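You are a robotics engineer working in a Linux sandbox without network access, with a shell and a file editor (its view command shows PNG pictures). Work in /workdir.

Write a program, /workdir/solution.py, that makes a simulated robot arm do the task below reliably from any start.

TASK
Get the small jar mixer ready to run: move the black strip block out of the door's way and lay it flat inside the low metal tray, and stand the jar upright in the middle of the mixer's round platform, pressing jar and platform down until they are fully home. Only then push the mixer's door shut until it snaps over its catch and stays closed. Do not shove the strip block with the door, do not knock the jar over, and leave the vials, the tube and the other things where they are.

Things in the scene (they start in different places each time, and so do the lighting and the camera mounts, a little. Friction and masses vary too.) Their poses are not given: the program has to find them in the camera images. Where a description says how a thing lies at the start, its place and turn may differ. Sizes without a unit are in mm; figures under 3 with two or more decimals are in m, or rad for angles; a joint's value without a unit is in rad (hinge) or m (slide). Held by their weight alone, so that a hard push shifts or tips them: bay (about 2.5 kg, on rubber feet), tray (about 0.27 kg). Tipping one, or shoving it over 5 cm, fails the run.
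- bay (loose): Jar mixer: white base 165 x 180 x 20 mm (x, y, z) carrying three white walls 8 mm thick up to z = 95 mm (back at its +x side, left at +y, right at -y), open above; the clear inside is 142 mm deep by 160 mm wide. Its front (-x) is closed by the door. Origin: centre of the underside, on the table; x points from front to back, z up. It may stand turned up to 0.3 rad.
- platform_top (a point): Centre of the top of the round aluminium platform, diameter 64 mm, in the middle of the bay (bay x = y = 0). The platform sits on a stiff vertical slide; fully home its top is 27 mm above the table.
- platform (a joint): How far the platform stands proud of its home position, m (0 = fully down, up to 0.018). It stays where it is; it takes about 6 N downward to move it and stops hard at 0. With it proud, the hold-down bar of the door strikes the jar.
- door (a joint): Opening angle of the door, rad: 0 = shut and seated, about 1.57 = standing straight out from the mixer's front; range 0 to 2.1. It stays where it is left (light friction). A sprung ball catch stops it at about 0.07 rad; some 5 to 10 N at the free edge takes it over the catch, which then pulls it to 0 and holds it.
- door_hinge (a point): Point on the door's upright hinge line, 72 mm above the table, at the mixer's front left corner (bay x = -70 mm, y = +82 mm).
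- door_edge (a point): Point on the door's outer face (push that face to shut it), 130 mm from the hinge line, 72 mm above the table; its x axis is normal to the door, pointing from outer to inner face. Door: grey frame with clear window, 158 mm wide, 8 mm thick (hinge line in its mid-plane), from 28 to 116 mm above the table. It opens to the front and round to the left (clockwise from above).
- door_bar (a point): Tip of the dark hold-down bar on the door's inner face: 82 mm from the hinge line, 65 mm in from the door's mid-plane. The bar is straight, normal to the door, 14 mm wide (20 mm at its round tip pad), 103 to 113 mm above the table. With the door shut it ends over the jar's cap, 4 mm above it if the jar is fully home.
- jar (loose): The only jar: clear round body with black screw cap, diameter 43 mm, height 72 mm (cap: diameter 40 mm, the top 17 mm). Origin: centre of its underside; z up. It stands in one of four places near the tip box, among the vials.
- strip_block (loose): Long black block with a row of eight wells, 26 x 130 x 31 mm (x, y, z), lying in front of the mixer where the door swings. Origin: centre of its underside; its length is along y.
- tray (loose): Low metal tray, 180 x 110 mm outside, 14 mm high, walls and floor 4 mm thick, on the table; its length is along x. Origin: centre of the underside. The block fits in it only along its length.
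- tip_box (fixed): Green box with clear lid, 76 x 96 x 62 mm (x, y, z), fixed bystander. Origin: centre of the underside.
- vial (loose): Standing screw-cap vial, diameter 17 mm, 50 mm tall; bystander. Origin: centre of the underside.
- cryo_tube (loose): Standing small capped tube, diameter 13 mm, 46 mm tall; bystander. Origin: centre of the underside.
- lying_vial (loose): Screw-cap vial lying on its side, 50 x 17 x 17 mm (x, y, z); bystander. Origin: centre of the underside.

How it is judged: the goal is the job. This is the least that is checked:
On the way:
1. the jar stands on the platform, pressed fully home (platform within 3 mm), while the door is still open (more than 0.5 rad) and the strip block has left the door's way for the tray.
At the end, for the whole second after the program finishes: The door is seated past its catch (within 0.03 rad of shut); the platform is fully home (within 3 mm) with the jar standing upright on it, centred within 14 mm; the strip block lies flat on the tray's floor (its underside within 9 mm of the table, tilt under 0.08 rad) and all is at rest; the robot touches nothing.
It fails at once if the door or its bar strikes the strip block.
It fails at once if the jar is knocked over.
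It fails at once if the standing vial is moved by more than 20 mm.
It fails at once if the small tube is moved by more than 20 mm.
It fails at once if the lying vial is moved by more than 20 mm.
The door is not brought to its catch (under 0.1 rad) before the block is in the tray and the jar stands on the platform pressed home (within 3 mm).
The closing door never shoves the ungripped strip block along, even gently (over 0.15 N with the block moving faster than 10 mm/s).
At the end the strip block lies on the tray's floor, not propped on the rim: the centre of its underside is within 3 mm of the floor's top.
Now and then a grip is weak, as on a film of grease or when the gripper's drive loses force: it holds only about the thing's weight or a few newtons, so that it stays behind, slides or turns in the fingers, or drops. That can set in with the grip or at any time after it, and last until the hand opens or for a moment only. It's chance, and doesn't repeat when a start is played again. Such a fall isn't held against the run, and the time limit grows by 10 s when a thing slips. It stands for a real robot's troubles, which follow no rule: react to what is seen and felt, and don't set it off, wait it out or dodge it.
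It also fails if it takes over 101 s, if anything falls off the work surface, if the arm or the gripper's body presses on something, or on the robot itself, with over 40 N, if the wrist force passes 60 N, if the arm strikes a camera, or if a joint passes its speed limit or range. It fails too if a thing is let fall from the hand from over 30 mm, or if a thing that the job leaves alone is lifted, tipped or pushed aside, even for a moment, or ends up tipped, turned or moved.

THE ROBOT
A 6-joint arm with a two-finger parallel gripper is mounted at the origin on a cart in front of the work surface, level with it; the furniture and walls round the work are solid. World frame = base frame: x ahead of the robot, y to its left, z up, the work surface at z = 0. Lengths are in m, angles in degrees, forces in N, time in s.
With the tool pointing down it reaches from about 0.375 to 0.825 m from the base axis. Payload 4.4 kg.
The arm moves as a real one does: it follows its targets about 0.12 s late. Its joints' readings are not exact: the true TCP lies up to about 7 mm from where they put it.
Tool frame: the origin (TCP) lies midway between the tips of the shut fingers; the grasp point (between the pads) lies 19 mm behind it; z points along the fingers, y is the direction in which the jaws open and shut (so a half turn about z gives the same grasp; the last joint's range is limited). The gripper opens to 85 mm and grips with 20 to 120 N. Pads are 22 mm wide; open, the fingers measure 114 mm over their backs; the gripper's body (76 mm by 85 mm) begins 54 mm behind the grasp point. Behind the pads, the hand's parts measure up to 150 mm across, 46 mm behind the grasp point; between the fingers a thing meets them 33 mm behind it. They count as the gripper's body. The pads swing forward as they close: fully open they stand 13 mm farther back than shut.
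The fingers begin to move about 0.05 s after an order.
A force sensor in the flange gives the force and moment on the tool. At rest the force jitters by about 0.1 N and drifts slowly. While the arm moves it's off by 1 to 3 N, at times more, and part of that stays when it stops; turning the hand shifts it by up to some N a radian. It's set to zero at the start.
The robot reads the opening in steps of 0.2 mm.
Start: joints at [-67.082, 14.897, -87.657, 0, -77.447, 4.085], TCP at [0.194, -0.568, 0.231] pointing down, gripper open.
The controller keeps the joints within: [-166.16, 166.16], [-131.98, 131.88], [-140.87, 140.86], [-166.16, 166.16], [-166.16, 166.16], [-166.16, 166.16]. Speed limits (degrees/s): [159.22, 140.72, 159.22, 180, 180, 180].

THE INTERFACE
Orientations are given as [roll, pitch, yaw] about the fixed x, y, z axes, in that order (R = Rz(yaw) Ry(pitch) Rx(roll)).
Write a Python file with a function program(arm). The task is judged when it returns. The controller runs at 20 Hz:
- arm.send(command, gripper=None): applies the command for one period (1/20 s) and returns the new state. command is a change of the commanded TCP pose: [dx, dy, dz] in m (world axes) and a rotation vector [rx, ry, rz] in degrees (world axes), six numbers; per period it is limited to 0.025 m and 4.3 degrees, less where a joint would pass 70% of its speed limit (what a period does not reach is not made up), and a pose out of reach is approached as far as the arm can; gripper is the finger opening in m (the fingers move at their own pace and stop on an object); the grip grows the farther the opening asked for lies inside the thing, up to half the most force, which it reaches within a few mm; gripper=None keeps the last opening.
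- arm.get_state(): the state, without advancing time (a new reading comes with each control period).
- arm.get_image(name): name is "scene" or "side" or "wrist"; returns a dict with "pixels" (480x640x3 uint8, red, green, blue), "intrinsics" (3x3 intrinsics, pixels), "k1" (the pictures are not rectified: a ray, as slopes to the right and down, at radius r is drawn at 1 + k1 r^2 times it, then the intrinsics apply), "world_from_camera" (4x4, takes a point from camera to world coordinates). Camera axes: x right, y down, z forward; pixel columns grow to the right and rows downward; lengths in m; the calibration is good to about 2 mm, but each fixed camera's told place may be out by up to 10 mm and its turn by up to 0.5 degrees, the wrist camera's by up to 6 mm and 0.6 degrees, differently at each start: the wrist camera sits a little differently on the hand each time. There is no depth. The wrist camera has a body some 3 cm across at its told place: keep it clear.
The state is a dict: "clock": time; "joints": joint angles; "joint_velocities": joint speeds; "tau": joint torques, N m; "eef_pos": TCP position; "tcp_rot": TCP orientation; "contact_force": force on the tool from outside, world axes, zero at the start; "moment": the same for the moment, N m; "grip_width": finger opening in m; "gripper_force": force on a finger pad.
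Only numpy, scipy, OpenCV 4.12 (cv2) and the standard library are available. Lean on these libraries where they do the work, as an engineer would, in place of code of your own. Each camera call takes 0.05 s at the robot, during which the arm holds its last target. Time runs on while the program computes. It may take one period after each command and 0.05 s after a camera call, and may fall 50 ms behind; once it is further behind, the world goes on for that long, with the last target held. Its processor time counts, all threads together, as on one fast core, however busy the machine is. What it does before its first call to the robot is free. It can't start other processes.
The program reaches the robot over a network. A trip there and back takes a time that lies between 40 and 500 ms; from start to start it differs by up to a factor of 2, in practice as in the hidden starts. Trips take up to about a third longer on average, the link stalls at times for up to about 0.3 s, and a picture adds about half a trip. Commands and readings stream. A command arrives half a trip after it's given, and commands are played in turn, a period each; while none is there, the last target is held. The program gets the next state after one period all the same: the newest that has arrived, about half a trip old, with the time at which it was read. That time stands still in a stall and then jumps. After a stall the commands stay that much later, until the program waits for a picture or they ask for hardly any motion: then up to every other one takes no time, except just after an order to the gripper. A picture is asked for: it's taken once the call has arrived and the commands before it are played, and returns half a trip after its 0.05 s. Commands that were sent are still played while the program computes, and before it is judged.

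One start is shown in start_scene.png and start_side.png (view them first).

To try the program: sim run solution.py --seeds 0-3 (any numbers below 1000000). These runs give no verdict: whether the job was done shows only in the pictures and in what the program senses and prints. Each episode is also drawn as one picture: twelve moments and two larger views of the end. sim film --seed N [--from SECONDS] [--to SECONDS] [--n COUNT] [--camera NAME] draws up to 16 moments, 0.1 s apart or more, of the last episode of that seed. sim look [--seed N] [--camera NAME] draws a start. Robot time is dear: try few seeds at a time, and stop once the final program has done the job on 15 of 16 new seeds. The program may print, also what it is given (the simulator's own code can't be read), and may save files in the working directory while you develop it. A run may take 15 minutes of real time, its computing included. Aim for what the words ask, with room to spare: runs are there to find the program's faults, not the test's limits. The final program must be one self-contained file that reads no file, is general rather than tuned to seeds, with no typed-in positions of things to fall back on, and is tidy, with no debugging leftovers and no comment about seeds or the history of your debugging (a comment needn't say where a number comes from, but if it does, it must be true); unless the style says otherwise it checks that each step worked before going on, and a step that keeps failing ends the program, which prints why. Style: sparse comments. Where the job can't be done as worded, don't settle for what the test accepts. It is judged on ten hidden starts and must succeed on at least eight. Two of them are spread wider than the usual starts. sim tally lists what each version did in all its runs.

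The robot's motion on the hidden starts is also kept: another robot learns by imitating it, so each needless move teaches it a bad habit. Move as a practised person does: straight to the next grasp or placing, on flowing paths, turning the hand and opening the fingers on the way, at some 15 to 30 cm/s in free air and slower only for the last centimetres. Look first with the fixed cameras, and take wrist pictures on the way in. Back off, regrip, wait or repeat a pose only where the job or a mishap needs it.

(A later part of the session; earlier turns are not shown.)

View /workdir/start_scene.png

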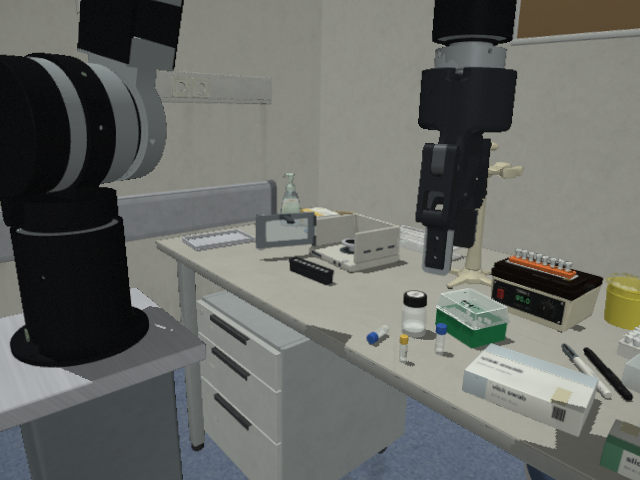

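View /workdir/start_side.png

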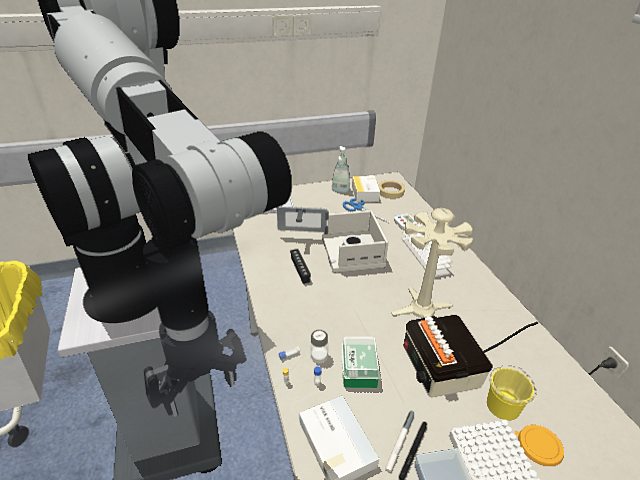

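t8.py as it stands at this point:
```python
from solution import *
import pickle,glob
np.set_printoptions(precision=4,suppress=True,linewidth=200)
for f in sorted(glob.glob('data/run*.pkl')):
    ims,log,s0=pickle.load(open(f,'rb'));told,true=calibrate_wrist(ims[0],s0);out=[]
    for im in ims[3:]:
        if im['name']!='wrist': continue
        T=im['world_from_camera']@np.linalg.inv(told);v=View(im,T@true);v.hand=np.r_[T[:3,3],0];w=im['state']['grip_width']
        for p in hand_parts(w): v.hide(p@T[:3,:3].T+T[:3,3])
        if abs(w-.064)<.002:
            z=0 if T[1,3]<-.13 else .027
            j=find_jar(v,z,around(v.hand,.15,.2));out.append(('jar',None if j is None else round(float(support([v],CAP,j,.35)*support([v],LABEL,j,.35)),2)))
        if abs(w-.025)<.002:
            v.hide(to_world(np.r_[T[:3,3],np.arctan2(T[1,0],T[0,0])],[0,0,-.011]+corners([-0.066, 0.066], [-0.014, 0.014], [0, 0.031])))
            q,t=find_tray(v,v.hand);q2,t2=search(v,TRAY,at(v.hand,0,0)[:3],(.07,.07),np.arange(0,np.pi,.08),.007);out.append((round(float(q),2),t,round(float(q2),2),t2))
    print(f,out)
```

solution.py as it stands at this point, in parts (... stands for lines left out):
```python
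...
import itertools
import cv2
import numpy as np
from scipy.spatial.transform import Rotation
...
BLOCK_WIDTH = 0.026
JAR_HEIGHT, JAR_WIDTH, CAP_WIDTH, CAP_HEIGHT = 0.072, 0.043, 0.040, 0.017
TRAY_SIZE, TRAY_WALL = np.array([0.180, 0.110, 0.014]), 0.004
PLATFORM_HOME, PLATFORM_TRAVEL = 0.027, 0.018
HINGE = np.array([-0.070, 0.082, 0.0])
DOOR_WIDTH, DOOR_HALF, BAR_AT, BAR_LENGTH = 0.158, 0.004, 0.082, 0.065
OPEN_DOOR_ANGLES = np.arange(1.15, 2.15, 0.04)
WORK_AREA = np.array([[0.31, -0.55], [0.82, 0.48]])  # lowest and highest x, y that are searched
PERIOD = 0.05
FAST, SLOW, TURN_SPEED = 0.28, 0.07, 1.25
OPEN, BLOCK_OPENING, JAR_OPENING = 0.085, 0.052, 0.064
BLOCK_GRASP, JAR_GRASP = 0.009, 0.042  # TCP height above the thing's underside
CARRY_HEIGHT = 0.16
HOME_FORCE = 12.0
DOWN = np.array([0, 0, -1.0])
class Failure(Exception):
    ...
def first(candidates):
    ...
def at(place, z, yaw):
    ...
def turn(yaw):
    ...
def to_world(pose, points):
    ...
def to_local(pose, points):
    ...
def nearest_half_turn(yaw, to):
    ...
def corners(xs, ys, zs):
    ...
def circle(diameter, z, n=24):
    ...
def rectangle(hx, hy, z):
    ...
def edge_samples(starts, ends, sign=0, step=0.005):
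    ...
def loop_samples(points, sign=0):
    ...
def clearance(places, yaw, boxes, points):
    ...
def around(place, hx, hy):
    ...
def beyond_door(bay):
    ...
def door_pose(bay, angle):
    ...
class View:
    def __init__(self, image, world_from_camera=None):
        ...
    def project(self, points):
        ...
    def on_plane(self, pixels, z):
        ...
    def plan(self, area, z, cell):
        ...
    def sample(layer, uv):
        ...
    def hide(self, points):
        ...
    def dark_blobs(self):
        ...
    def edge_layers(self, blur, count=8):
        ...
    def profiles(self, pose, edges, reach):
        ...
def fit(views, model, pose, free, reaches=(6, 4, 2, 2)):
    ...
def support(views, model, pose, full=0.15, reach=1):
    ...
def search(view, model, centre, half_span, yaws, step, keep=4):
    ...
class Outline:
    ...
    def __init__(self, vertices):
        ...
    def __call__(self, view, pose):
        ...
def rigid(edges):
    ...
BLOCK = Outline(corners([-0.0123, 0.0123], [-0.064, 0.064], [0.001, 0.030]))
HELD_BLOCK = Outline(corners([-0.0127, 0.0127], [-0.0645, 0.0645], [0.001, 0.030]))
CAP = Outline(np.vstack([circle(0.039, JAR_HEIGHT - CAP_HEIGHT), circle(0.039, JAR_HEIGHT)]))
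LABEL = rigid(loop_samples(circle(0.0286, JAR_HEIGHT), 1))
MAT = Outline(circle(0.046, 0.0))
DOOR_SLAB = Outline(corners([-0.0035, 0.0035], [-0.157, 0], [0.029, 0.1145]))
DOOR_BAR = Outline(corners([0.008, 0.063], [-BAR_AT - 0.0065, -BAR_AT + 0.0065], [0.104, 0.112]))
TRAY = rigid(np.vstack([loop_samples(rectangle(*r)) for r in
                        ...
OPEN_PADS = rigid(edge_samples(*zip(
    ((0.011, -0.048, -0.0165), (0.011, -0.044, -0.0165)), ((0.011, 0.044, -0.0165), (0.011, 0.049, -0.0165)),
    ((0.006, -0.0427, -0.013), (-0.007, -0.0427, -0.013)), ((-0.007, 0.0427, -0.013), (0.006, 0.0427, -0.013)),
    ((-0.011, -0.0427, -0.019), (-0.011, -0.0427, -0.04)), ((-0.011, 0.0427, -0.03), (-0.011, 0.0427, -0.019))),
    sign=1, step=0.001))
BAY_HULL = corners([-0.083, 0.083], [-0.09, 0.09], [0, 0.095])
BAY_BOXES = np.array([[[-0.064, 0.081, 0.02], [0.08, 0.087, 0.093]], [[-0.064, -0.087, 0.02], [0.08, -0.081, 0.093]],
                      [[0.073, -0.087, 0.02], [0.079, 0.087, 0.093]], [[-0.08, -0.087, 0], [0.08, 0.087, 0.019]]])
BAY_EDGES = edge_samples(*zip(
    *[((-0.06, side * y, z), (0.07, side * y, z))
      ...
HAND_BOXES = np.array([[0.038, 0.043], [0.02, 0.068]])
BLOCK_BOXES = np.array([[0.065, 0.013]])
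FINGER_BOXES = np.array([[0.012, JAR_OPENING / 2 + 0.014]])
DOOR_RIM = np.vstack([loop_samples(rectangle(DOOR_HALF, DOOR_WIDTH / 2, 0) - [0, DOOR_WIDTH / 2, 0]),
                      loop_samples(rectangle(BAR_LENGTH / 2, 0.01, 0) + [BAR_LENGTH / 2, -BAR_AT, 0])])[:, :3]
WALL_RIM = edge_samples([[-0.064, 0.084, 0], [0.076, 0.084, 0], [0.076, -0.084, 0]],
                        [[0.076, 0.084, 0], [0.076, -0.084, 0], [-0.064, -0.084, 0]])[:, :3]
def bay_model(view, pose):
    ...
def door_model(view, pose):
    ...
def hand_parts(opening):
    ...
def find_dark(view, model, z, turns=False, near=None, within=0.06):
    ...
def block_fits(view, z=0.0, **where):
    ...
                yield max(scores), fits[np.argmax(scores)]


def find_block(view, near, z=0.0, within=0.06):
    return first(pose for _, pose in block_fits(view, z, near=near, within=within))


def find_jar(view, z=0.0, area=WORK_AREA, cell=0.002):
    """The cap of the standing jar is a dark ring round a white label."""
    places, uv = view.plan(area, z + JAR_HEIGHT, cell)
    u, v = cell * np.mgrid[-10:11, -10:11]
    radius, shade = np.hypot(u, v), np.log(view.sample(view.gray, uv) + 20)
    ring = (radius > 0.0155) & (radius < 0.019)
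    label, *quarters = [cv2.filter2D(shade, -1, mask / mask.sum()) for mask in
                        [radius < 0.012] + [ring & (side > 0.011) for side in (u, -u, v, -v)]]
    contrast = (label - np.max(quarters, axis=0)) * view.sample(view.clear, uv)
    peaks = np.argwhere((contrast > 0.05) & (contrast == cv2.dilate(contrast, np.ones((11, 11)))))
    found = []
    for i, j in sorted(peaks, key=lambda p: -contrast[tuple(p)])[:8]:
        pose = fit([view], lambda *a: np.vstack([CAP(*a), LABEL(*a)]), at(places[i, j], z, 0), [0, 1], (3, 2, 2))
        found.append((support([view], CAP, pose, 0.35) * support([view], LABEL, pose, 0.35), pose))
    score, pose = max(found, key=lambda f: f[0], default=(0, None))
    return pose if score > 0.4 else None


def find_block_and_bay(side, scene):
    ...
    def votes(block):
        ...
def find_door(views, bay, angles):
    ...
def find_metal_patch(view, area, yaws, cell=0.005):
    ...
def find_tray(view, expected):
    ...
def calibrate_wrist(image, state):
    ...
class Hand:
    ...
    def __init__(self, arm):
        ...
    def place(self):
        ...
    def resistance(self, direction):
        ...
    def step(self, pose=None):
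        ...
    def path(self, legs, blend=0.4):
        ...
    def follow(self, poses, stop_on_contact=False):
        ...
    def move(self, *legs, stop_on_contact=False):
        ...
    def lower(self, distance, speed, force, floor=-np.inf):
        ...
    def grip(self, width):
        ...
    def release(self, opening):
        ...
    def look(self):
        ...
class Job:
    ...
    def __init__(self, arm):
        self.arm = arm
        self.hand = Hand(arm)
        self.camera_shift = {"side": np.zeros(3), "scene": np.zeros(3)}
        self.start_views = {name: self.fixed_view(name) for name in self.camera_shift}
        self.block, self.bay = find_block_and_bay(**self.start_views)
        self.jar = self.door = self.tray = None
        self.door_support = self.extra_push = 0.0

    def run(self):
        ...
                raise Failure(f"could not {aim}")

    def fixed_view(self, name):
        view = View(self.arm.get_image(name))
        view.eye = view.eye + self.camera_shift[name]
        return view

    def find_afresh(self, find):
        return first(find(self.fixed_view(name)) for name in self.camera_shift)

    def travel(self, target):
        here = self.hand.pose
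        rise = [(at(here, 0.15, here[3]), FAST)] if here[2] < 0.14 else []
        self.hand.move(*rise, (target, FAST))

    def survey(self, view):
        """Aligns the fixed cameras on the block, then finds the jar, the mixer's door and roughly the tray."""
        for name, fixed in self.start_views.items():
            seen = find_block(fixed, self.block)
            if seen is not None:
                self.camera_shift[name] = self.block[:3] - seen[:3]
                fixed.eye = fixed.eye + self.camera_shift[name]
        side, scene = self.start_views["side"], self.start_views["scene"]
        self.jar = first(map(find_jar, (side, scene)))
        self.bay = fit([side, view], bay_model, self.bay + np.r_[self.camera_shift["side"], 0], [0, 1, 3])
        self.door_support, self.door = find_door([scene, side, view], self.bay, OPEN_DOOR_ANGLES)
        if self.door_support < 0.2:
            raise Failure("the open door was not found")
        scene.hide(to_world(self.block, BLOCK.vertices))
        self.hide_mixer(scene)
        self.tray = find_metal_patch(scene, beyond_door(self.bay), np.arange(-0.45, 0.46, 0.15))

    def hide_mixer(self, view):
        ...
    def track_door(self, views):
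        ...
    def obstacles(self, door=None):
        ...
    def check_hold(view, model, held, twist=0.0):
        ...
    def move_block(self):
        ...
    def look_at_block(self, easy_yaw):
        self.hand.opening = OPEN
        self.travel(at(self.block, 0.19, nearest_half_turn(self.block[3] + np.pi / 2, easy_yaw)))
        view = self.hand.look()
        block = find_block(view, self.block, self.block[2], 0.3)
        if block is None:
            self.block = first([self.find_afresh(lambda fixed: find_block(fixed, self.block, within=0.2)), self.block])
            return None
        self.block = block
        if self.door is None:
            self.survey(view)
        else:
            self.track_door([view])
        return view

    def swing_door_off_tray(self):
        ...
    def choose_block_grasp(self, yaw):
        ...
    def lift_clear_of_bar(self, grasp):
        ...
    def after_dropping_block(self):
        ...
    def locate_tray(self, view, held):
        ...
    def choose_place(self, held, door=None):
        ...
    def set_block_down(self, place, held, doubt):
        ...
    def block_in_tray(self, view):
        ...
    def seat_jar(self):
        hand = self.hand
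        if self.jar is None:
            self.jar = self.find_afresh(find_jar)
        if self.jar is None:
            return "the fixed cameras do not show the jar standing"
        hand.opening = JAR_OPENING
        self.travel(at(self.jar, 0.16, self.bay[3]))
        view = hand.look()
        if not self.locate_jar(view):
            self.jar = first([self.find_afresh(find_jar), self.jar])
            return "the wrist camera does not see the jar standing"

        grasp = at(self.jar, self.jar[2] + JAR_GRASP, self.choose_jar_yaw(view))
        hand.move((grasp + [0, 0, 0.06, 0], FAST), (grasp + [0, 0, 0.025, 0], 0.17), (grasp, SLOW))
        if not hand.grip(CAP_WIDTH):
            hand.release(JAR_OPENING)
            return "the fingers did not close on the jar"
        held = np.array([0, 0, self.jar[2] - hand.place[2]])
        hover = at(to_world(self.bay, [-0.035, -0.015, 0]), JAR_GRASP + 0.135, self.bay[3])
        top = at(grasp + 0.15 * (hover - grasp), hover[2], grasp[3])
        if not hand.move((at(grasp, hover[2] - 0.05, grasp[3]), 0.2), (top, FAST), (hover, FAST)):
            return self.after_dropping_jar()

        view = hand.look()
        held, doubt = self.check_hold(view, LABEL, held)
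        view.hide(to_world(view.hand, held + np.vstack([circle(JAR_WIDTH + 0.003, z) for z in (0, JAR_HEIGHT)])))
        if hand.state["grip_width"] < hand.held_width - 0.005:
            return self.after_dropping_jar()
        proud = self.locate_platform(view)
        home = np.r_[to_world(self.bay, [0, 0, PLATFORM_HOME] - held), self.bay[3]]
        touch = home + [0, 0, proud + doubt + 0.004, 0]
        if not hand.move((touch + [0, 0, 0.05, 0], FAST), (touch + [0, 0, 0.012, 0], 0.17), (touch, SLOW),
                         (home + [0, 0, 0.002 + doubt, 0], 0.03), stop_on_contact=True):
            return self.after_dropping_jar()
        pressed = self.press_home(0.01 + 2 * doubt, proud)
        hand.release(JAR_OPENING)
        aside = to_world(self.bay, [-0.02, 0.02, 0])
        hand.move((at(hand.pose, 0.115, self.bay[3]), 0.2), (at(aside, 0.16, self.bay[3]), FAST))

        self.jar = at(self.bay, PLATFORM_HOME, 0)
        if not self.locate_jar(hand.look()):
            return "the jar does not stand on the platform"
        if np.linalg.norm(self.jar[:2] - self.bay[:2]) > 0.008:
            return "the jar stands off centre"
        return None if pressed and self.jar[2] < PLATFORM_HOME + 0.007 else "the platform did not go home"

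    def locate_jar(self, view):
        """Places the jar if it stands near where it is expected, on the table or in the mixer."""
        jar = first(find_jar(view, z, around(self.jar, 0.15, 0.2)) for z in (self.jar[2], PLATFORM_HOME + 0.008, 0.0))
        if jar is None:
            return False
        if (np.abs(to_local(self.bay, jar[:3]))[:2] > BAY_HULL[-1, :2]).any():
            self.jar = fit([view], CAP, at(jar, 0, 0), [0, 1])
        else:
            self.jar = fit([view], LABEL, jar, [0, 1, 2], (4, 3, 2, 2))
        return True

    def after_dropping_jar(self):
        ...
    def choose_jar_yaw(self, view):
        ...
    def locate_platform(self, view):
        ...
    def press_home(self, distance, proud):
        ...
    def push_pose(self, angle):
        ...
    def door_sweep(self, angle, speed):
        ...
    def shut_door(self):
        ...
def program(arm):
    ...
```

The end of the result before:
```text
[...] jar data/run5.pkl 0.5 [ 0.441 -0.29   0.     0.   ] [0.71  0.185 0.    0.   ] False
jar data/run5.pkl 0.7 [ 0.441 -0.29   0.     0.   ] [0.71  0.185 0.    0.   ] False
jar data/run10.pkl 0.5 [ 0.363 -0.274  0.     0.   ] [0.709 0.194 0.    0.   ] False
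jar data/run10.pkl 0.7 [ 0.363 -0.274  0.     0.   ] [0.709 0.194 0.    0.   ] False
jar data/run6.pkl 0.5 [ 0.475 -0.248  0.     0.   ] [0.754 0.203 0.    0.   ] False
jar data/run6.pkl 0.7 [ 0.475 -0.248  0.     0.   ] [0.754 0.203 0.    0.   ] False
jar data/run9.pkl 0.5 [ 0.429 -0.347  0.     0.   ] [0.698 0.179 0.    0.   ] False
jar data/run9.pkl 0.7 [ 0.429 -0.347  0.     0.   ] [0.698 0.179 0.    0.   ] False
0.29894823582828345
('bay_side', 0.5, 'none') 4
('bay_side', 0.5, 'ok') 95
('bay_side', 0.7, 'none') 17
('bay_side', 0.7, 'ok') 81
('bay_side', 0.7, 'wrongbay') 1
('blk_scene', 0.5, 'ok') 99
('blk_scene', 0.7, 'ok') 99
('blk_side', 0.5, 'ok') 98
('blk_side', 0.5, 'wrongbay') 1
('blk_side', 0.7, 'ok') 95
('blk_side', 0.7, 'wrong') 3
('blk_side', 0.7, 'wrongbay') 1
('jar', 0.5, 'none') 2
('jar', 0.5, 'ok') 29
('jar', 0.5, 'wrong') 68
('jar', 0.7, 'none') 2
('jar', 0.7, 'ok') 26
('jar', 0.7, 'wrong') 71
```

```bash
cd /workdir && python3 - <<'E'
s=open('solution.py').read()
def rep(a,b):
    global s
    assert s.count(a)==1,a
    s=s.replace(a,b)
rep('''def find_jar(view, z=0.0, area=WORK_AREA, cell=0.002):''','''def jar_fits(view, z=0.0, area=WORK_AREA, cell=0.002):''')
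rep('''    found = []
    for i, j in sorted(peaks''','''    for i, j in sorted(peaks''')
rep('''        found.append((support([view], CAP, pose, 0.35) * support([view], LABEL, pose, 0.35), pose))
    score, pose = max(found, key=lambda f: f[0], default=(0, None))
''','''        yield support([view], CAP, pose, 0.35) * support([view], LABEL, pose, 0.35), pose


def find_jar(view, z=0.0, area=WORK_AREA):
    score, pose = max(jar_fits(view, z, area), key=lambda f: f[0], default=(0, None))
''')
open('solution.py','w').write(s)
E
cat > t14.py <<'E'
__name__='x'
exec(open('t13.py').read())
rows=[]
for s,(si,sc) in L.items():
    b,bay=find_block_and_bay(si,sc);b0=find_block(sc,b,within=.07)
    if b0 is not None: sc.eye=sc.eye+b[:3]-b0[:3]
    j=find_jar(si)
    def st(v):
        f=list(jar_fits(v));t=[(q,np.linalg.norm((p-j)[:2])) for q,p in f if np.linalg.norm((p-j)[:2])<.06]
        return [*max(t,default=(0,0)),max([q for q,p in f if np.linalg.norm((p-j)[:2])>.06],default=0)]
    rows.append(st(si)+st(smudge(si,j[:3]+[0,0,.07],.5))+st(sc))
rows=np.array(rows)
for q in (0,5,10,25,50,75,95,100): print(q,np.percentile(rows,q,axis=0))
E
python3 t14.py
```

```text
0 [0.735 0.    0.236 0.    0.    0.236 0.    0.    0.06 ]
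5 [0.777 0.    0.288 0.    0.    0.298 0.    0.    0.179]
10 [0.788 0.    0.32  0.    0.    0.319 0.115 0.003 0.198]
25 [0.843 0.    0.382 0.    0.    0.388 0.623 0.006 0.309]
50 [0.896 0.    0.481 0.    0.    0.487 0.671 0.011 0.351]
75 [0.928 0.    0.603 0.    0.    0.603 0.747 0.02  0.374]
95 [0.962 0.    0.694 0.368 0.    0.692 0.832 0.038 0.572]
100 [0.994 0.    0.741 0.629 0.    0.742 0.908 0.054 0.679]
```

```bash
cd /workdir && python3 - <<'E'
s=open('solution.py').read()
def rep(a,b):
    global s
    assert s.count(a)==1,a
    s=s.replace(a,b)
rep('''    for i, j in sorted(peaks, key=lambda p: -contrast[tuple(p)])[:8]:
''','''    found = []
    for i, j in sorted(peaks, key=lambda p: -contrast[tuple(p)])[:8]:
''')
rep('''        yield support([view], CAP, pose, 0.35) * support([view], LABEL, pose, 0.35), pose


def find_jar(view, z=0.0, area=WORK_AREA):
    score, pose = max(jar_fits(view, z, area), key=lambda f: f[0], default=(0, None))
    return pose if score > 0.4 else None
''','''        found.append((support([view], CAP, pose, 0.35) * support([view], LABEL, pose, 0.35), pose))
    return sorted(found, key=lambda f: -f[0])


def find_jar(side, scene):
    """Unless the side camera shows the jar plainly, the two fixed cameras have to agree on it."""
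    found = []
    for view, other in ((side, scene), (scene, side)):
        for score, pose in jar_fits(view)[:3]:
            if score > 0.78:
                return pose
            found += [(score + s, pose) for s, _ in jar_fits(other, area=around(pose, 0.05, 0.05))[:1]]
    score, pose = max(found, key=lambda f: f[0], default=(0, None))
    return pose if score > 0.7 else None
''')
rep('''"""The cap of the standing jar is a dark ring round a white label."""''','''"""Fits (support, pose), best first, of the standing jar's cap: a dark ring round a white label."""''')
rep("self.jar = first(map(find_jar, (side, scene)))","self.jar = find_jar(side, scene)")
rep('''    def find_afresh(self, find):
        return first(find(self.fixed_view(name)) for name in self.camera_shift)
''','''    def fixed_views(self):
        return [self.fixed_view(name) for name in ("side", "scene")]
''')
rep('''        self.start_views = {name: self.fixed_view(name) for name in self.camera_shift}
        self.block, self.bay = find_block_and_bay(**self.start_views)
''','''        self.start_views = self.fixed_views()
        self.block, self.bay = find_block_and_bay(*self.start_views)
''')
rep('''        for name, fixed in self.start_views.items():
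''','''        side, scene = self.start_views
        for name, fixed in (("side", side), ("scene", scene)):
''')
rep('''        side, scene = self.start_views["side"], self.start_views["scene"]
''','')
rep("first([self.find_afresh(lambda fixed: find_block(fixed, self.block, within=0.2)), self.block])","first([find_block(fixed, self.block, within=0.2) for fixed in self.fixed_views()] + [self.block])")
rep("self.jar = self.find_afresh(find_jar)","self.jar = find_jar(*self.fixed_views())")
rep("first([self.find_afresh(find_jar), self.jar])","first([find_jar(*self.fixed_views()), self.jar])")
rep('''        jar = first(find_jar(view, z, around(self.jar, 0.15, 0.2)) for z in (self.jar[2], PLATFORM_HOME + 0.008, 0.0))
''','''        jar = first(pose for z in (self.jar[2], PLATFORM_HOME + 0.008, 0.0)
                    for score, pose in jar_fits(view, z, around(self.jar, 0.15, 0.2)) if score > 0.4)
''')
open('solution.py','w').write(s)
E
cat > t14.py <<'E'
__name__='x'
exec(open('t13.py').read())
from collections import Counter
R=Counter();T=[]
for s,(si,sc) in L.items():
    b,bay=find_block_and_bay(si,sc);b0=find_block(sc,b)
    if b0 is not None: sc.eye=sc.eye+b[:3]-b0[:3]
    j=old.find_jar(si);c=j[:3]+[0,0,.07]
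    for nm,vs in dict(clean=(si,sc),side3=(smudge(si,c,.3),sc),side5=(smudge(si,c,.5),sc),side7=(smudge(si,c,.7),sc),scene5=(si,smudge(sc,c,.5))).items():
        t0=time.process_time();j2=find_jar(*vs)
        if nm=='clean':T.append(time.process_time()-t0)
        r='none' if j2 is None else 'ok' if np.linalg.norm((j2-j)[:2])<.06 else 'wrong';R[nm,r]+=1
        if r=='wrong' and nm!='side7': print(s,nm,j,j2)
print(np.mean(T),max(T));[print(k,v) for k,v in sorted(R.items())]
E
python3 t14.py
```

```text
101 side5 [ 0.457 -0.281  0.     0.   ] [ 0.566 -0.133  0.     0.   ]
103 side3 [ 0.425 -0.175  0.     0.   ] [ 0.635 -0.512  0.     0.   ]
103 side5 [ 0.425 -0.175  0.     0.   ] [ 0.635 -0.512  0.     0.   ]
132 side3 [ 0.52  -0.301  0.     0.   ] [ 0.718 -0.372  0.     0.   ]
132 side5 [ 0.52  -0.301  0.     0.   ] [ 0.718 -0.372  0.     0.   ]
133 side5 [ 0.444 -0.334  0.     0.   ] [ 0.62  -0.493  0.     0.   ]
142 side3 [ 0.526 -0.284  0.     0.   ] [0.711 0.202 0.    0.   ]
142 side5 [ 0.526 -0.284  0.     0.   ] [0.711 0.202 0.    0.   ]
data/run16.pkl side3 [ 0.436 -0.3    0.     0.   ] [ 0.723 -0.409  0.     0.   ]
data/run16.pkl side5 [ 0.436 -0.3    0.     0.   ] [ 0.723 -0.409  0.     0.   ]
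data/run103.pkl side3 [ 0.418 -0.163  0.     0.   ] [0.586 0.082 0.    0.   ]
data/run103.pkl side5 [ 0.418 -0.163  0.     0.   ] [ 0.628 -0.5    0.     0.   ]
0.0738942815757577 0.24471073099999785
('clean', 'ok') 99
('scene5', 'ok') 99
('side3', 'none') 1
('side3', 'ok') 93
('side3', 'wrong') 5
('side5', 'none') 2
('side5', 'ok') 90
('side5', 'wrong') 7
('side7', 'none') 4
('side7', 'ok') 81
('side7', 'wrong') 14
```

```bash
cd /workdir && cat > t15.py <<'E'
import pickle,glob,io,contextlib,numpy as np,cv2,solution as S
from collections import Counter
np.set_printoptions(precision=4,suppress=True,linewidth=200)
class End(Exception): pass
class Arm:
    def __init__(s,ims,s0,sm): s.ims=list(ims);s.st=s0;s.sm=sm;s.last={}
    def get_state(s): return s.st
    def get_image(s,n):
        if not s.ims or s.ims[0]['name']!=n: raise End('asks '+n)
        i=dict(s.ims.pop(0));s.st=i['state']
        if n=='wrist' and s.sm:
            x,y,al,r=s.sm;yy,xx=np.mgrid[:480,:640];m=np.exp(-((xx-x)**2+(yy-y)**2)/(2*r*r))[...,None]
            im=i['pixels'].astype(np.float32);im=im*(1-.5*m)+.5*m*cv2.GaussianBlur(im,(0,0),1.2)
            i['pixels']=(im*(1-al*m)+al*m*np.array([205,195,185])).astype(np.uint8)
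        return i
def follow(s,poses,stop_on_contact=False):
    if len(poses): s.pose=poses[-1];s.state=dict(s.state,eef_pos=s.pose[:3]);TR.append(s.pose.copy())
    return True
def grip(s,w): s.held_width=w;return True
def release(s,o): s.held_width=None
S.Hand.follow=follow;S.Hand.grip=grip;S.Hand.release=release;S.Hand.lower=lambda *a:True;S.Hand.step=lambda *a:None
def go(ims,s0,sm):
    global TR;TR=[];o=io.StringIO()
    with contextlib.redirect_stdout(o):
        try: S.program(Arm(ims,s0,sm))
        except End as e: print(e)
    return o.getvalue().strip(),np.array(TR)
R=Counter()
for f in sorted(glob.glob('data/run*.pkl')):
    ims,log,s0=pickle.load(open(f,'rb'));o,tr=go(ims,s0,None);print(f,len(ims),o)
    if not o.startswith('Done') or '\n' in o: continue
    for x,y in ((260,130),(320,200),(270,270),(330,300),(200,220)):
        o2,tr2=go(ims,s0,(x,y,.5,45))
        if o2!=o: print('   ',x,y,o2.replace('\n',' / ')[:200]);R['fail']+=1
        else:
            d=np.abs(tr2-tr)[:,:3].max(1)*(tr[:,2]<.1) if tr.shape==tr2.shape else np.ones(1);R['ok']+=1
            if d.max()>.003: print('   ',x,y,'dev',d.round(3))
print(R)
E
python3 t15.py
```

```text
data/run10.pkl 10 asks side
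data/run100.pkl 12 Done: block in the tray, jar pressed home, door shut.
    320 200 asks side
    270 270 asks side
    330 300 asks side
data/run103.pkl 10 Done: block in the tray, jar pressed home, door shut.
    320 200 asks side
    270 270 asks side
data/run11.pkl 10 asks side
data/run118.pkl 10 Done: block in the tray, jar pressed home, door shut.
data/run12.pkl 11 asks side
data/run124.pkl 10 Done: block in the tray, jar pressed home, door shut.
    270 270 Stopped: the block lies too near the mixer to be gripped
    330 300 Stopped: the block lies too near the mixer to be gripped
data/run13.pkl 10 asks side
data/run136.pkl 15 asks wrist
data/run14.pkl 11 asks side
data/run15.pkl 10 asks side
data/run16.pkl 10 asks side
data/run17.pkl 10 asks side
data/run5.pkl 10 asks side
data/run6.pkl 11 asks side
data/run7.pkl 10 asks side
data/run8.pkl 10 asks side
data/run9.pkl 10 asks side
Counter({'ok': 13, 'fail': 7})
```

```bash
cd /workdir && python3 - <<'E'
import pickle,cv2,numpy as np,glob
t=[];t2=[]
for f in sorted(glob.glob('data/run*.pkl')):
    ims=[i for i in pickle.load(open(f,'rb'))[0] if i['name']=='wrist']
    t.append(cv2.resize(ims[0]['pixels'],(320,240)));t2.append(cv2.resize(ims[1]['pixels'],(320,240)))
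cv2.imwrite('a.png',np.vstack([np.hstack(x[i:i+6]) for i in (0,6,12) for x in (t,t2)])[...,::-1])
E
```

View /workdir/a.png

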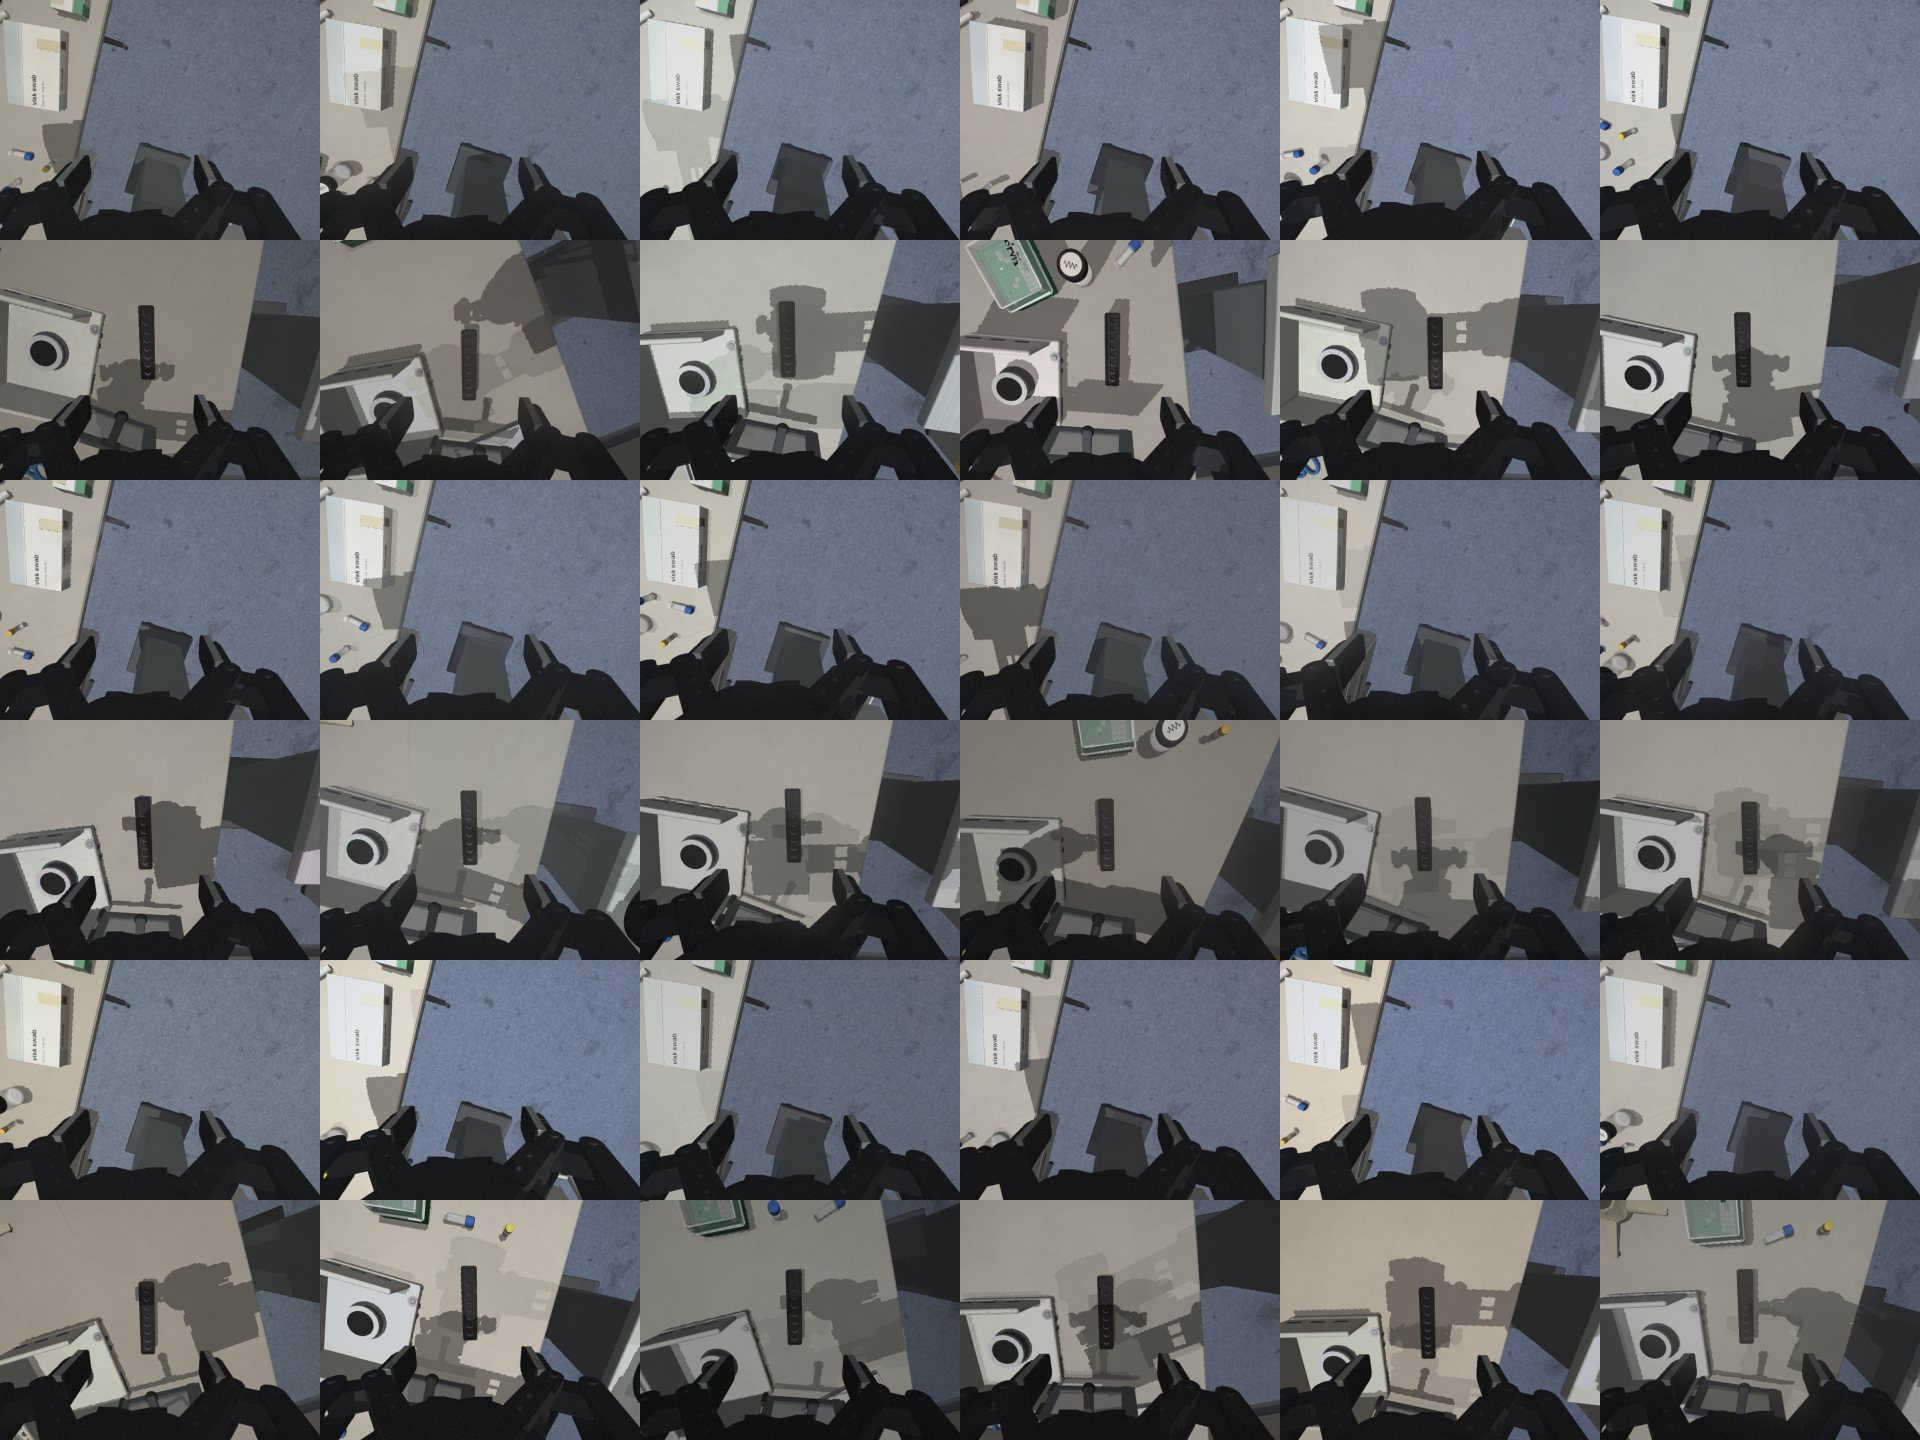

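```bash
cd /workdir && python3 - <<'E'
s=open('t15.py').read()
s=s.replace("""        if not s.ims or s.ims[0]['name']!=n: raise End('asks '+n)
        i=dict(s.ims.pop(0));""","""        k=[j for j,i in enumerate(s.ims) if i['name']==n]
        if not k: raise End('asks '+n)
        i=dict(s.ims.pop(k[0]));""")
s=s.replace("R=Counter()","""R=Counter()
_fb=S.find_block
def fb(view,near,z=0.,within=.06):
    if view.hand is not None: M.append([(round(float(q),2),round(float(np.linalg.norm((p-near)[:2])),2)) for q,p in S.block_fits(view,z,near=near,within=within)])
    return _fb(view,near,z,within)
S.find_block=fb""").replace("ims,log,s0=pickle","M=[];ims,log,s0=pickle").replace("print(f,len(ims),o)","print(f,len(ims),o[:90],M);continue")
open('t15.py','w').write(s)
E
python3 t15.py
```

```text
data/run10.pkl 10 Done: block in the tray, jar pressed home, door shut. [[(1.0, 0.01)], [(1.0, 0.0)]]
data/run100.pkl 12 Done: block in the tray, jar pressed home, door shut. [[(0.91, 0.02)], [(0.91, 0.0)], [(0.93, 0.0)]]
data/run103.pkl 10 Done: block in the tray, jar pressed home, door shut. [[(0.94, 0.02)], [(0.98, 0.0), (0.98, 0.0)]]
data/run11.pkl 10 asks side [[(0.99, 0.01)], [(1.0, 0.0)]]
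data/run118.pkl 10 Done: block in the tray, jar pressed home, door shut. [[(1.0, 0.01), (1.0, 0.01)], [(1.0, 0.0)]]
data/run12.pkl 11 Trying to lay the strip block in the tray: the block does not lie flat in the tray
Stopped [[(1.0, 0.01), (1.0, 0.01), (0.73, 0.2)], [], [(1.0, 0.01)]]
data/run124.pkl 10 Done: block in the tray, jar pressed home, door shut. [[(1.0, 0.01), (1.0, 0.01), (0.74, 0.21), (0.72, 0.2)], [(0.98, 0.0), (0.98, 0.0), (0.98, 0.0)]]
data/run13.pkl 10 Done: block in the tray, jar pressed home, door shut. [[(1.0, 0.01), (1.0, 0.01), (1.0, 0.01)], [(1.0, 0.0)]]
data/run136.pkl 15 asks wrist [[(1.0, 0.01), (0.81, 0.27), (1.0, 0.01)], [(0.99, 0.0)]]
data/run14.pkl 11 Done: block in the tray, jar pressed home, door shut. [[(0.9, 0.01), (0.77, 0.29)], [(0.94, 0.0)]]
data/run15.pkl 10 Done: block in the tray, jar pressed home, door shut. [[(1.0, 0.01)], [(0.99, 0.0)]]
data/run16.pkl 10 asks side [[(0.9, 0.01)], [(0.97, 0.0)]]
data/run17.pkl 10 Done: block in the tray, jar pressed home, door shut. [[(1.0, 0.02), (0.73, 0.19)], [(1.0, 0.0)]]
data/run5.pkl 10 Trying to shut the door: it still stands 0.037 rad open
asks wrist [[(1.0, 0.01)], [(1.0, 0.0)]]
data/run6.pkl 11 Done: block in the tray, jar pressed home, door shut. [[(1.0, 0.01), (0.71, 0.2)], [(1.0, 0.0)], [(1.0, 0.0)]]
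data/run7.pkl 10 Done: block in the tray, jar pressed home, door shut. [[(1.0, 0.01), (1.0, 0.01), (1.0, 0.01)], [(1.0, 0.0)]]
data/run8.pkl 10 asks side [[(1.0, 0.02)], [(1.0, 0.0)]]
data/run9.pkl 10 Done: block in the tray, jar pressed home, door shut. [[(0.92, 0.01)], [(1.0, 0.0)]]
Counter()
```

```bash
cd /workdir && python3 - <<'E'
s=open('solution.py').read()
a="        block = find_block(view, self.block, self.block[2], 0.3)\n"
assert a in s
s=s.replace(a,"        block = first(find_block(view, self.block, self.block[2], within) for within in (0.06, 0.3))\n")
open('solution.py','w').write(s)
t=open('t15.py').read().replace("solution as S","sol_v12 as S").replace("S.find_block=fb","")
open('t16.py','w').write(t)
E
python3 t15.py | cut -c1-70 > n.txt; python3 t16.py | cut -c1-70 > o.txt; diff <(sed 's/\[.*//' n.txt) <(sed 's/\[.*//' o.txt) && echo same; diff sol_v12.py solution.py; python3 -m pyflakes solution.py; awk 'length>125' solution.py
```

```text
3c3
< data/run103.pkl 10 Done: block in the tray, jar pressed home, door shu
---
> data/run103.pkl 10 asks side 
345c345
< def find_block(view, z=0.0, **where):
---
> def block_fits(view, z=0.0, **where):
352,353c352
<                 return fits[np.argmax(scores)]
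<     return None
---
>                 yield max(scores), fits[np.argmax(scores)]
356,357c355,360
< def find_jar(view, z=0.0, area=WORK_AREA, cell=0.002):
<     """The cap of the standing jar is a dark ring round a white label."""
---
> def find_block(view, near, z=0.0, within=0.06):
>     return first(pose for _, pose in block_fits(view, z, near=near, within=within))
> 
> 
> def jar_fits(view, z=0.0, area=WORK_AREA, cell=0.002):
>     """Fits (support, pose), best first, of the standing jar's cap: a dark ring round a white label."""
369a373,383
>     return sorted(found, key=lambda f: -f[0])
> 
> 
> def find_jar(side, scene):
>     """Unless the side camera shows the jar plainly, the two fixed cameras have to agree on it."""
>     found = []
>     for view, other in ((side, scene), (scene, side)):
>         for score, pose in jar_fits(view)[:3]:
>             if score > 0.78:
>                 return pose
>             found += [(score + s, pose) for s, _ in jar_fits(other, area=around(pose, 0.05, 0.05))[:1]]
371c385,390
<     return pose if score > 0.4 else None
---
>     return pose if score > 0.7 else None
> 
> 
> def find_block_and_bay(side, scene):
>     """Other dark things can look like the block: it is the one that both cameras show and the mixer stands behind."""
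>     fits = [list(block_fits(view)) for view in (side, scene)]
372a392,393
>     def votes(block):
>         return sum(max((s for s, pose in f if np.linalg.norm(pose[:2] - block[:2]) < 0.07), default=0) for f in fits)
374,376c395,399
< def find_bay(view, block):
<     """The block lies in front of the mixer."""
<     return search(view, bay_model, block[:3] + [0.16, 0.06, 0], (0.07, 0.12), np.arange(-0.56, 0.57, 0.08), 0.008)
---
>     for block in sorted((pose for f in fits for _, pose in f), key=votes, reverse=True):
>         score, bay = search(side, bay_model, block[:3] + [0.16, 0.06, 0], (0.07, 0.12), np.arange(-0.56, 0.57, 0.08), 0.008)
>         if score > 0.68:
>             return block, bay
>     raise Failure("the fixed cameras do not show the strip block in front of the mixer")
557,559c580,582
<         self.start_views = {name: self.fixed_view(name) for name in self.camera_shift}
<         self.block = first(map(find_block, self.start_views.values()))
<         self.jar = self.bay = self.door = self.tray = None
---
>         self.start_views = self.fixed_views()
>         self.block, self.bay = find_block_and_bay(*self.start_views)
>         self.jar = self.door = self.tray = None
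561,562d583
<         if self.block is None:
<             raise Failure("the fixed cameras do not show the strip block")
581,582c602,603
<     def find_afresh(self, find):
<         return first(find(self.fixed_view(name)) for name in self.camera_shift)
---
>     def fixed_views(self):
>         return [self.fixed_view(name) for name in ("side", "scene")]
590,592c611,614
<         """Aligns the fixed cameras on the block, then finds the jar, the mixer, its door and roughly the tray."""
<         for name, fixed in self.start_views.items():
<             seen = find_block(fixed, near=self.block)
---
>         """Aligns the fixed cameras on the block, then finds the jar, the mixer's door and roughly the tray."""
>         side, scene = self.start_views
>         for name, fixed in (("side", side), ("scene", scene)):
>             seen = find_block(fixed, self.block)
596,601c618,619
<         side, scene = self.start_views["side"], self.start_views["scene"]
<         self.jar = first(map(find_jar, (side, scene)))
<         score, bay = find_bay(side, self.block)
<         if score < 0.6:
<             raise Failure("the mixer was not found")
<         self.bay = fit([side, view], bay_model, bay, [0, 1, 3])
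---
>         self.jar = find_jar(side, scene)
>         self.bay = fit([side, view], bay_model, self.bay + np.r_[self.camera_shift["side"], 0], [0, 1, 3])
641c659
<         easy_yaw = np.arctan2(self.block[1], self.block[0]) - (1.3 if self.bay is None else 0.9)
---
>         easy_yaw = np.arctan2(self.block[1], self.block[0]) - (1.3 if self.door is None else 0.9)
680c698
<         block = find_block(view, self.block[2], near=self.block, within=0.3)
---
>         block = first(find_block(view, self.block, self.block[2], within) for within in (0.06, 0.3))
682c700
<             self.block = first([self.find_afresh(find_block), self.block])
---
>             self.block = first([find_block(fixed, self.block, within=0.2) for fixed in self.fixed_views()] + [self.block])
685c703
<         if self.bay is None:
---
>         if self.door is None:
773c791
<         block = find_block(view, TRAY_WALL, near=self.block, within=0.15)
---
>         block = find_block(view, self.block, TRAY_WALL, 0.15)
785c803
<             self.jar = self.find_afresh(find_jar)
---
>             self.jar = find_jar(*self.fixed_views())
792c810
<             self.jar = first([self.find_afresh(find_jar), self.jar])
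---
>             self.jar = first([find_jar(*self.fixed_views()), self.jar])
831c849,850
<         jar = first(find_jar(view, z, around(self.jar, 0.15, 0.2)) for z in (self.jar[2], PLATFORM_HOME + 0.008, 0.0))
---
>         jar = first(pose for z in (self.jar[2], PLATFORM_HOME + 0.008, 0.0)
>                     for score, pose in jar_fits(view, z, around(self.jar, 0.15, 0.2)) if score > 0.4)
        return np.transpose([np.convolve(np.interp(t, times, p), window / window.sum(), "valid") for p in np.transpose(poses)])
```

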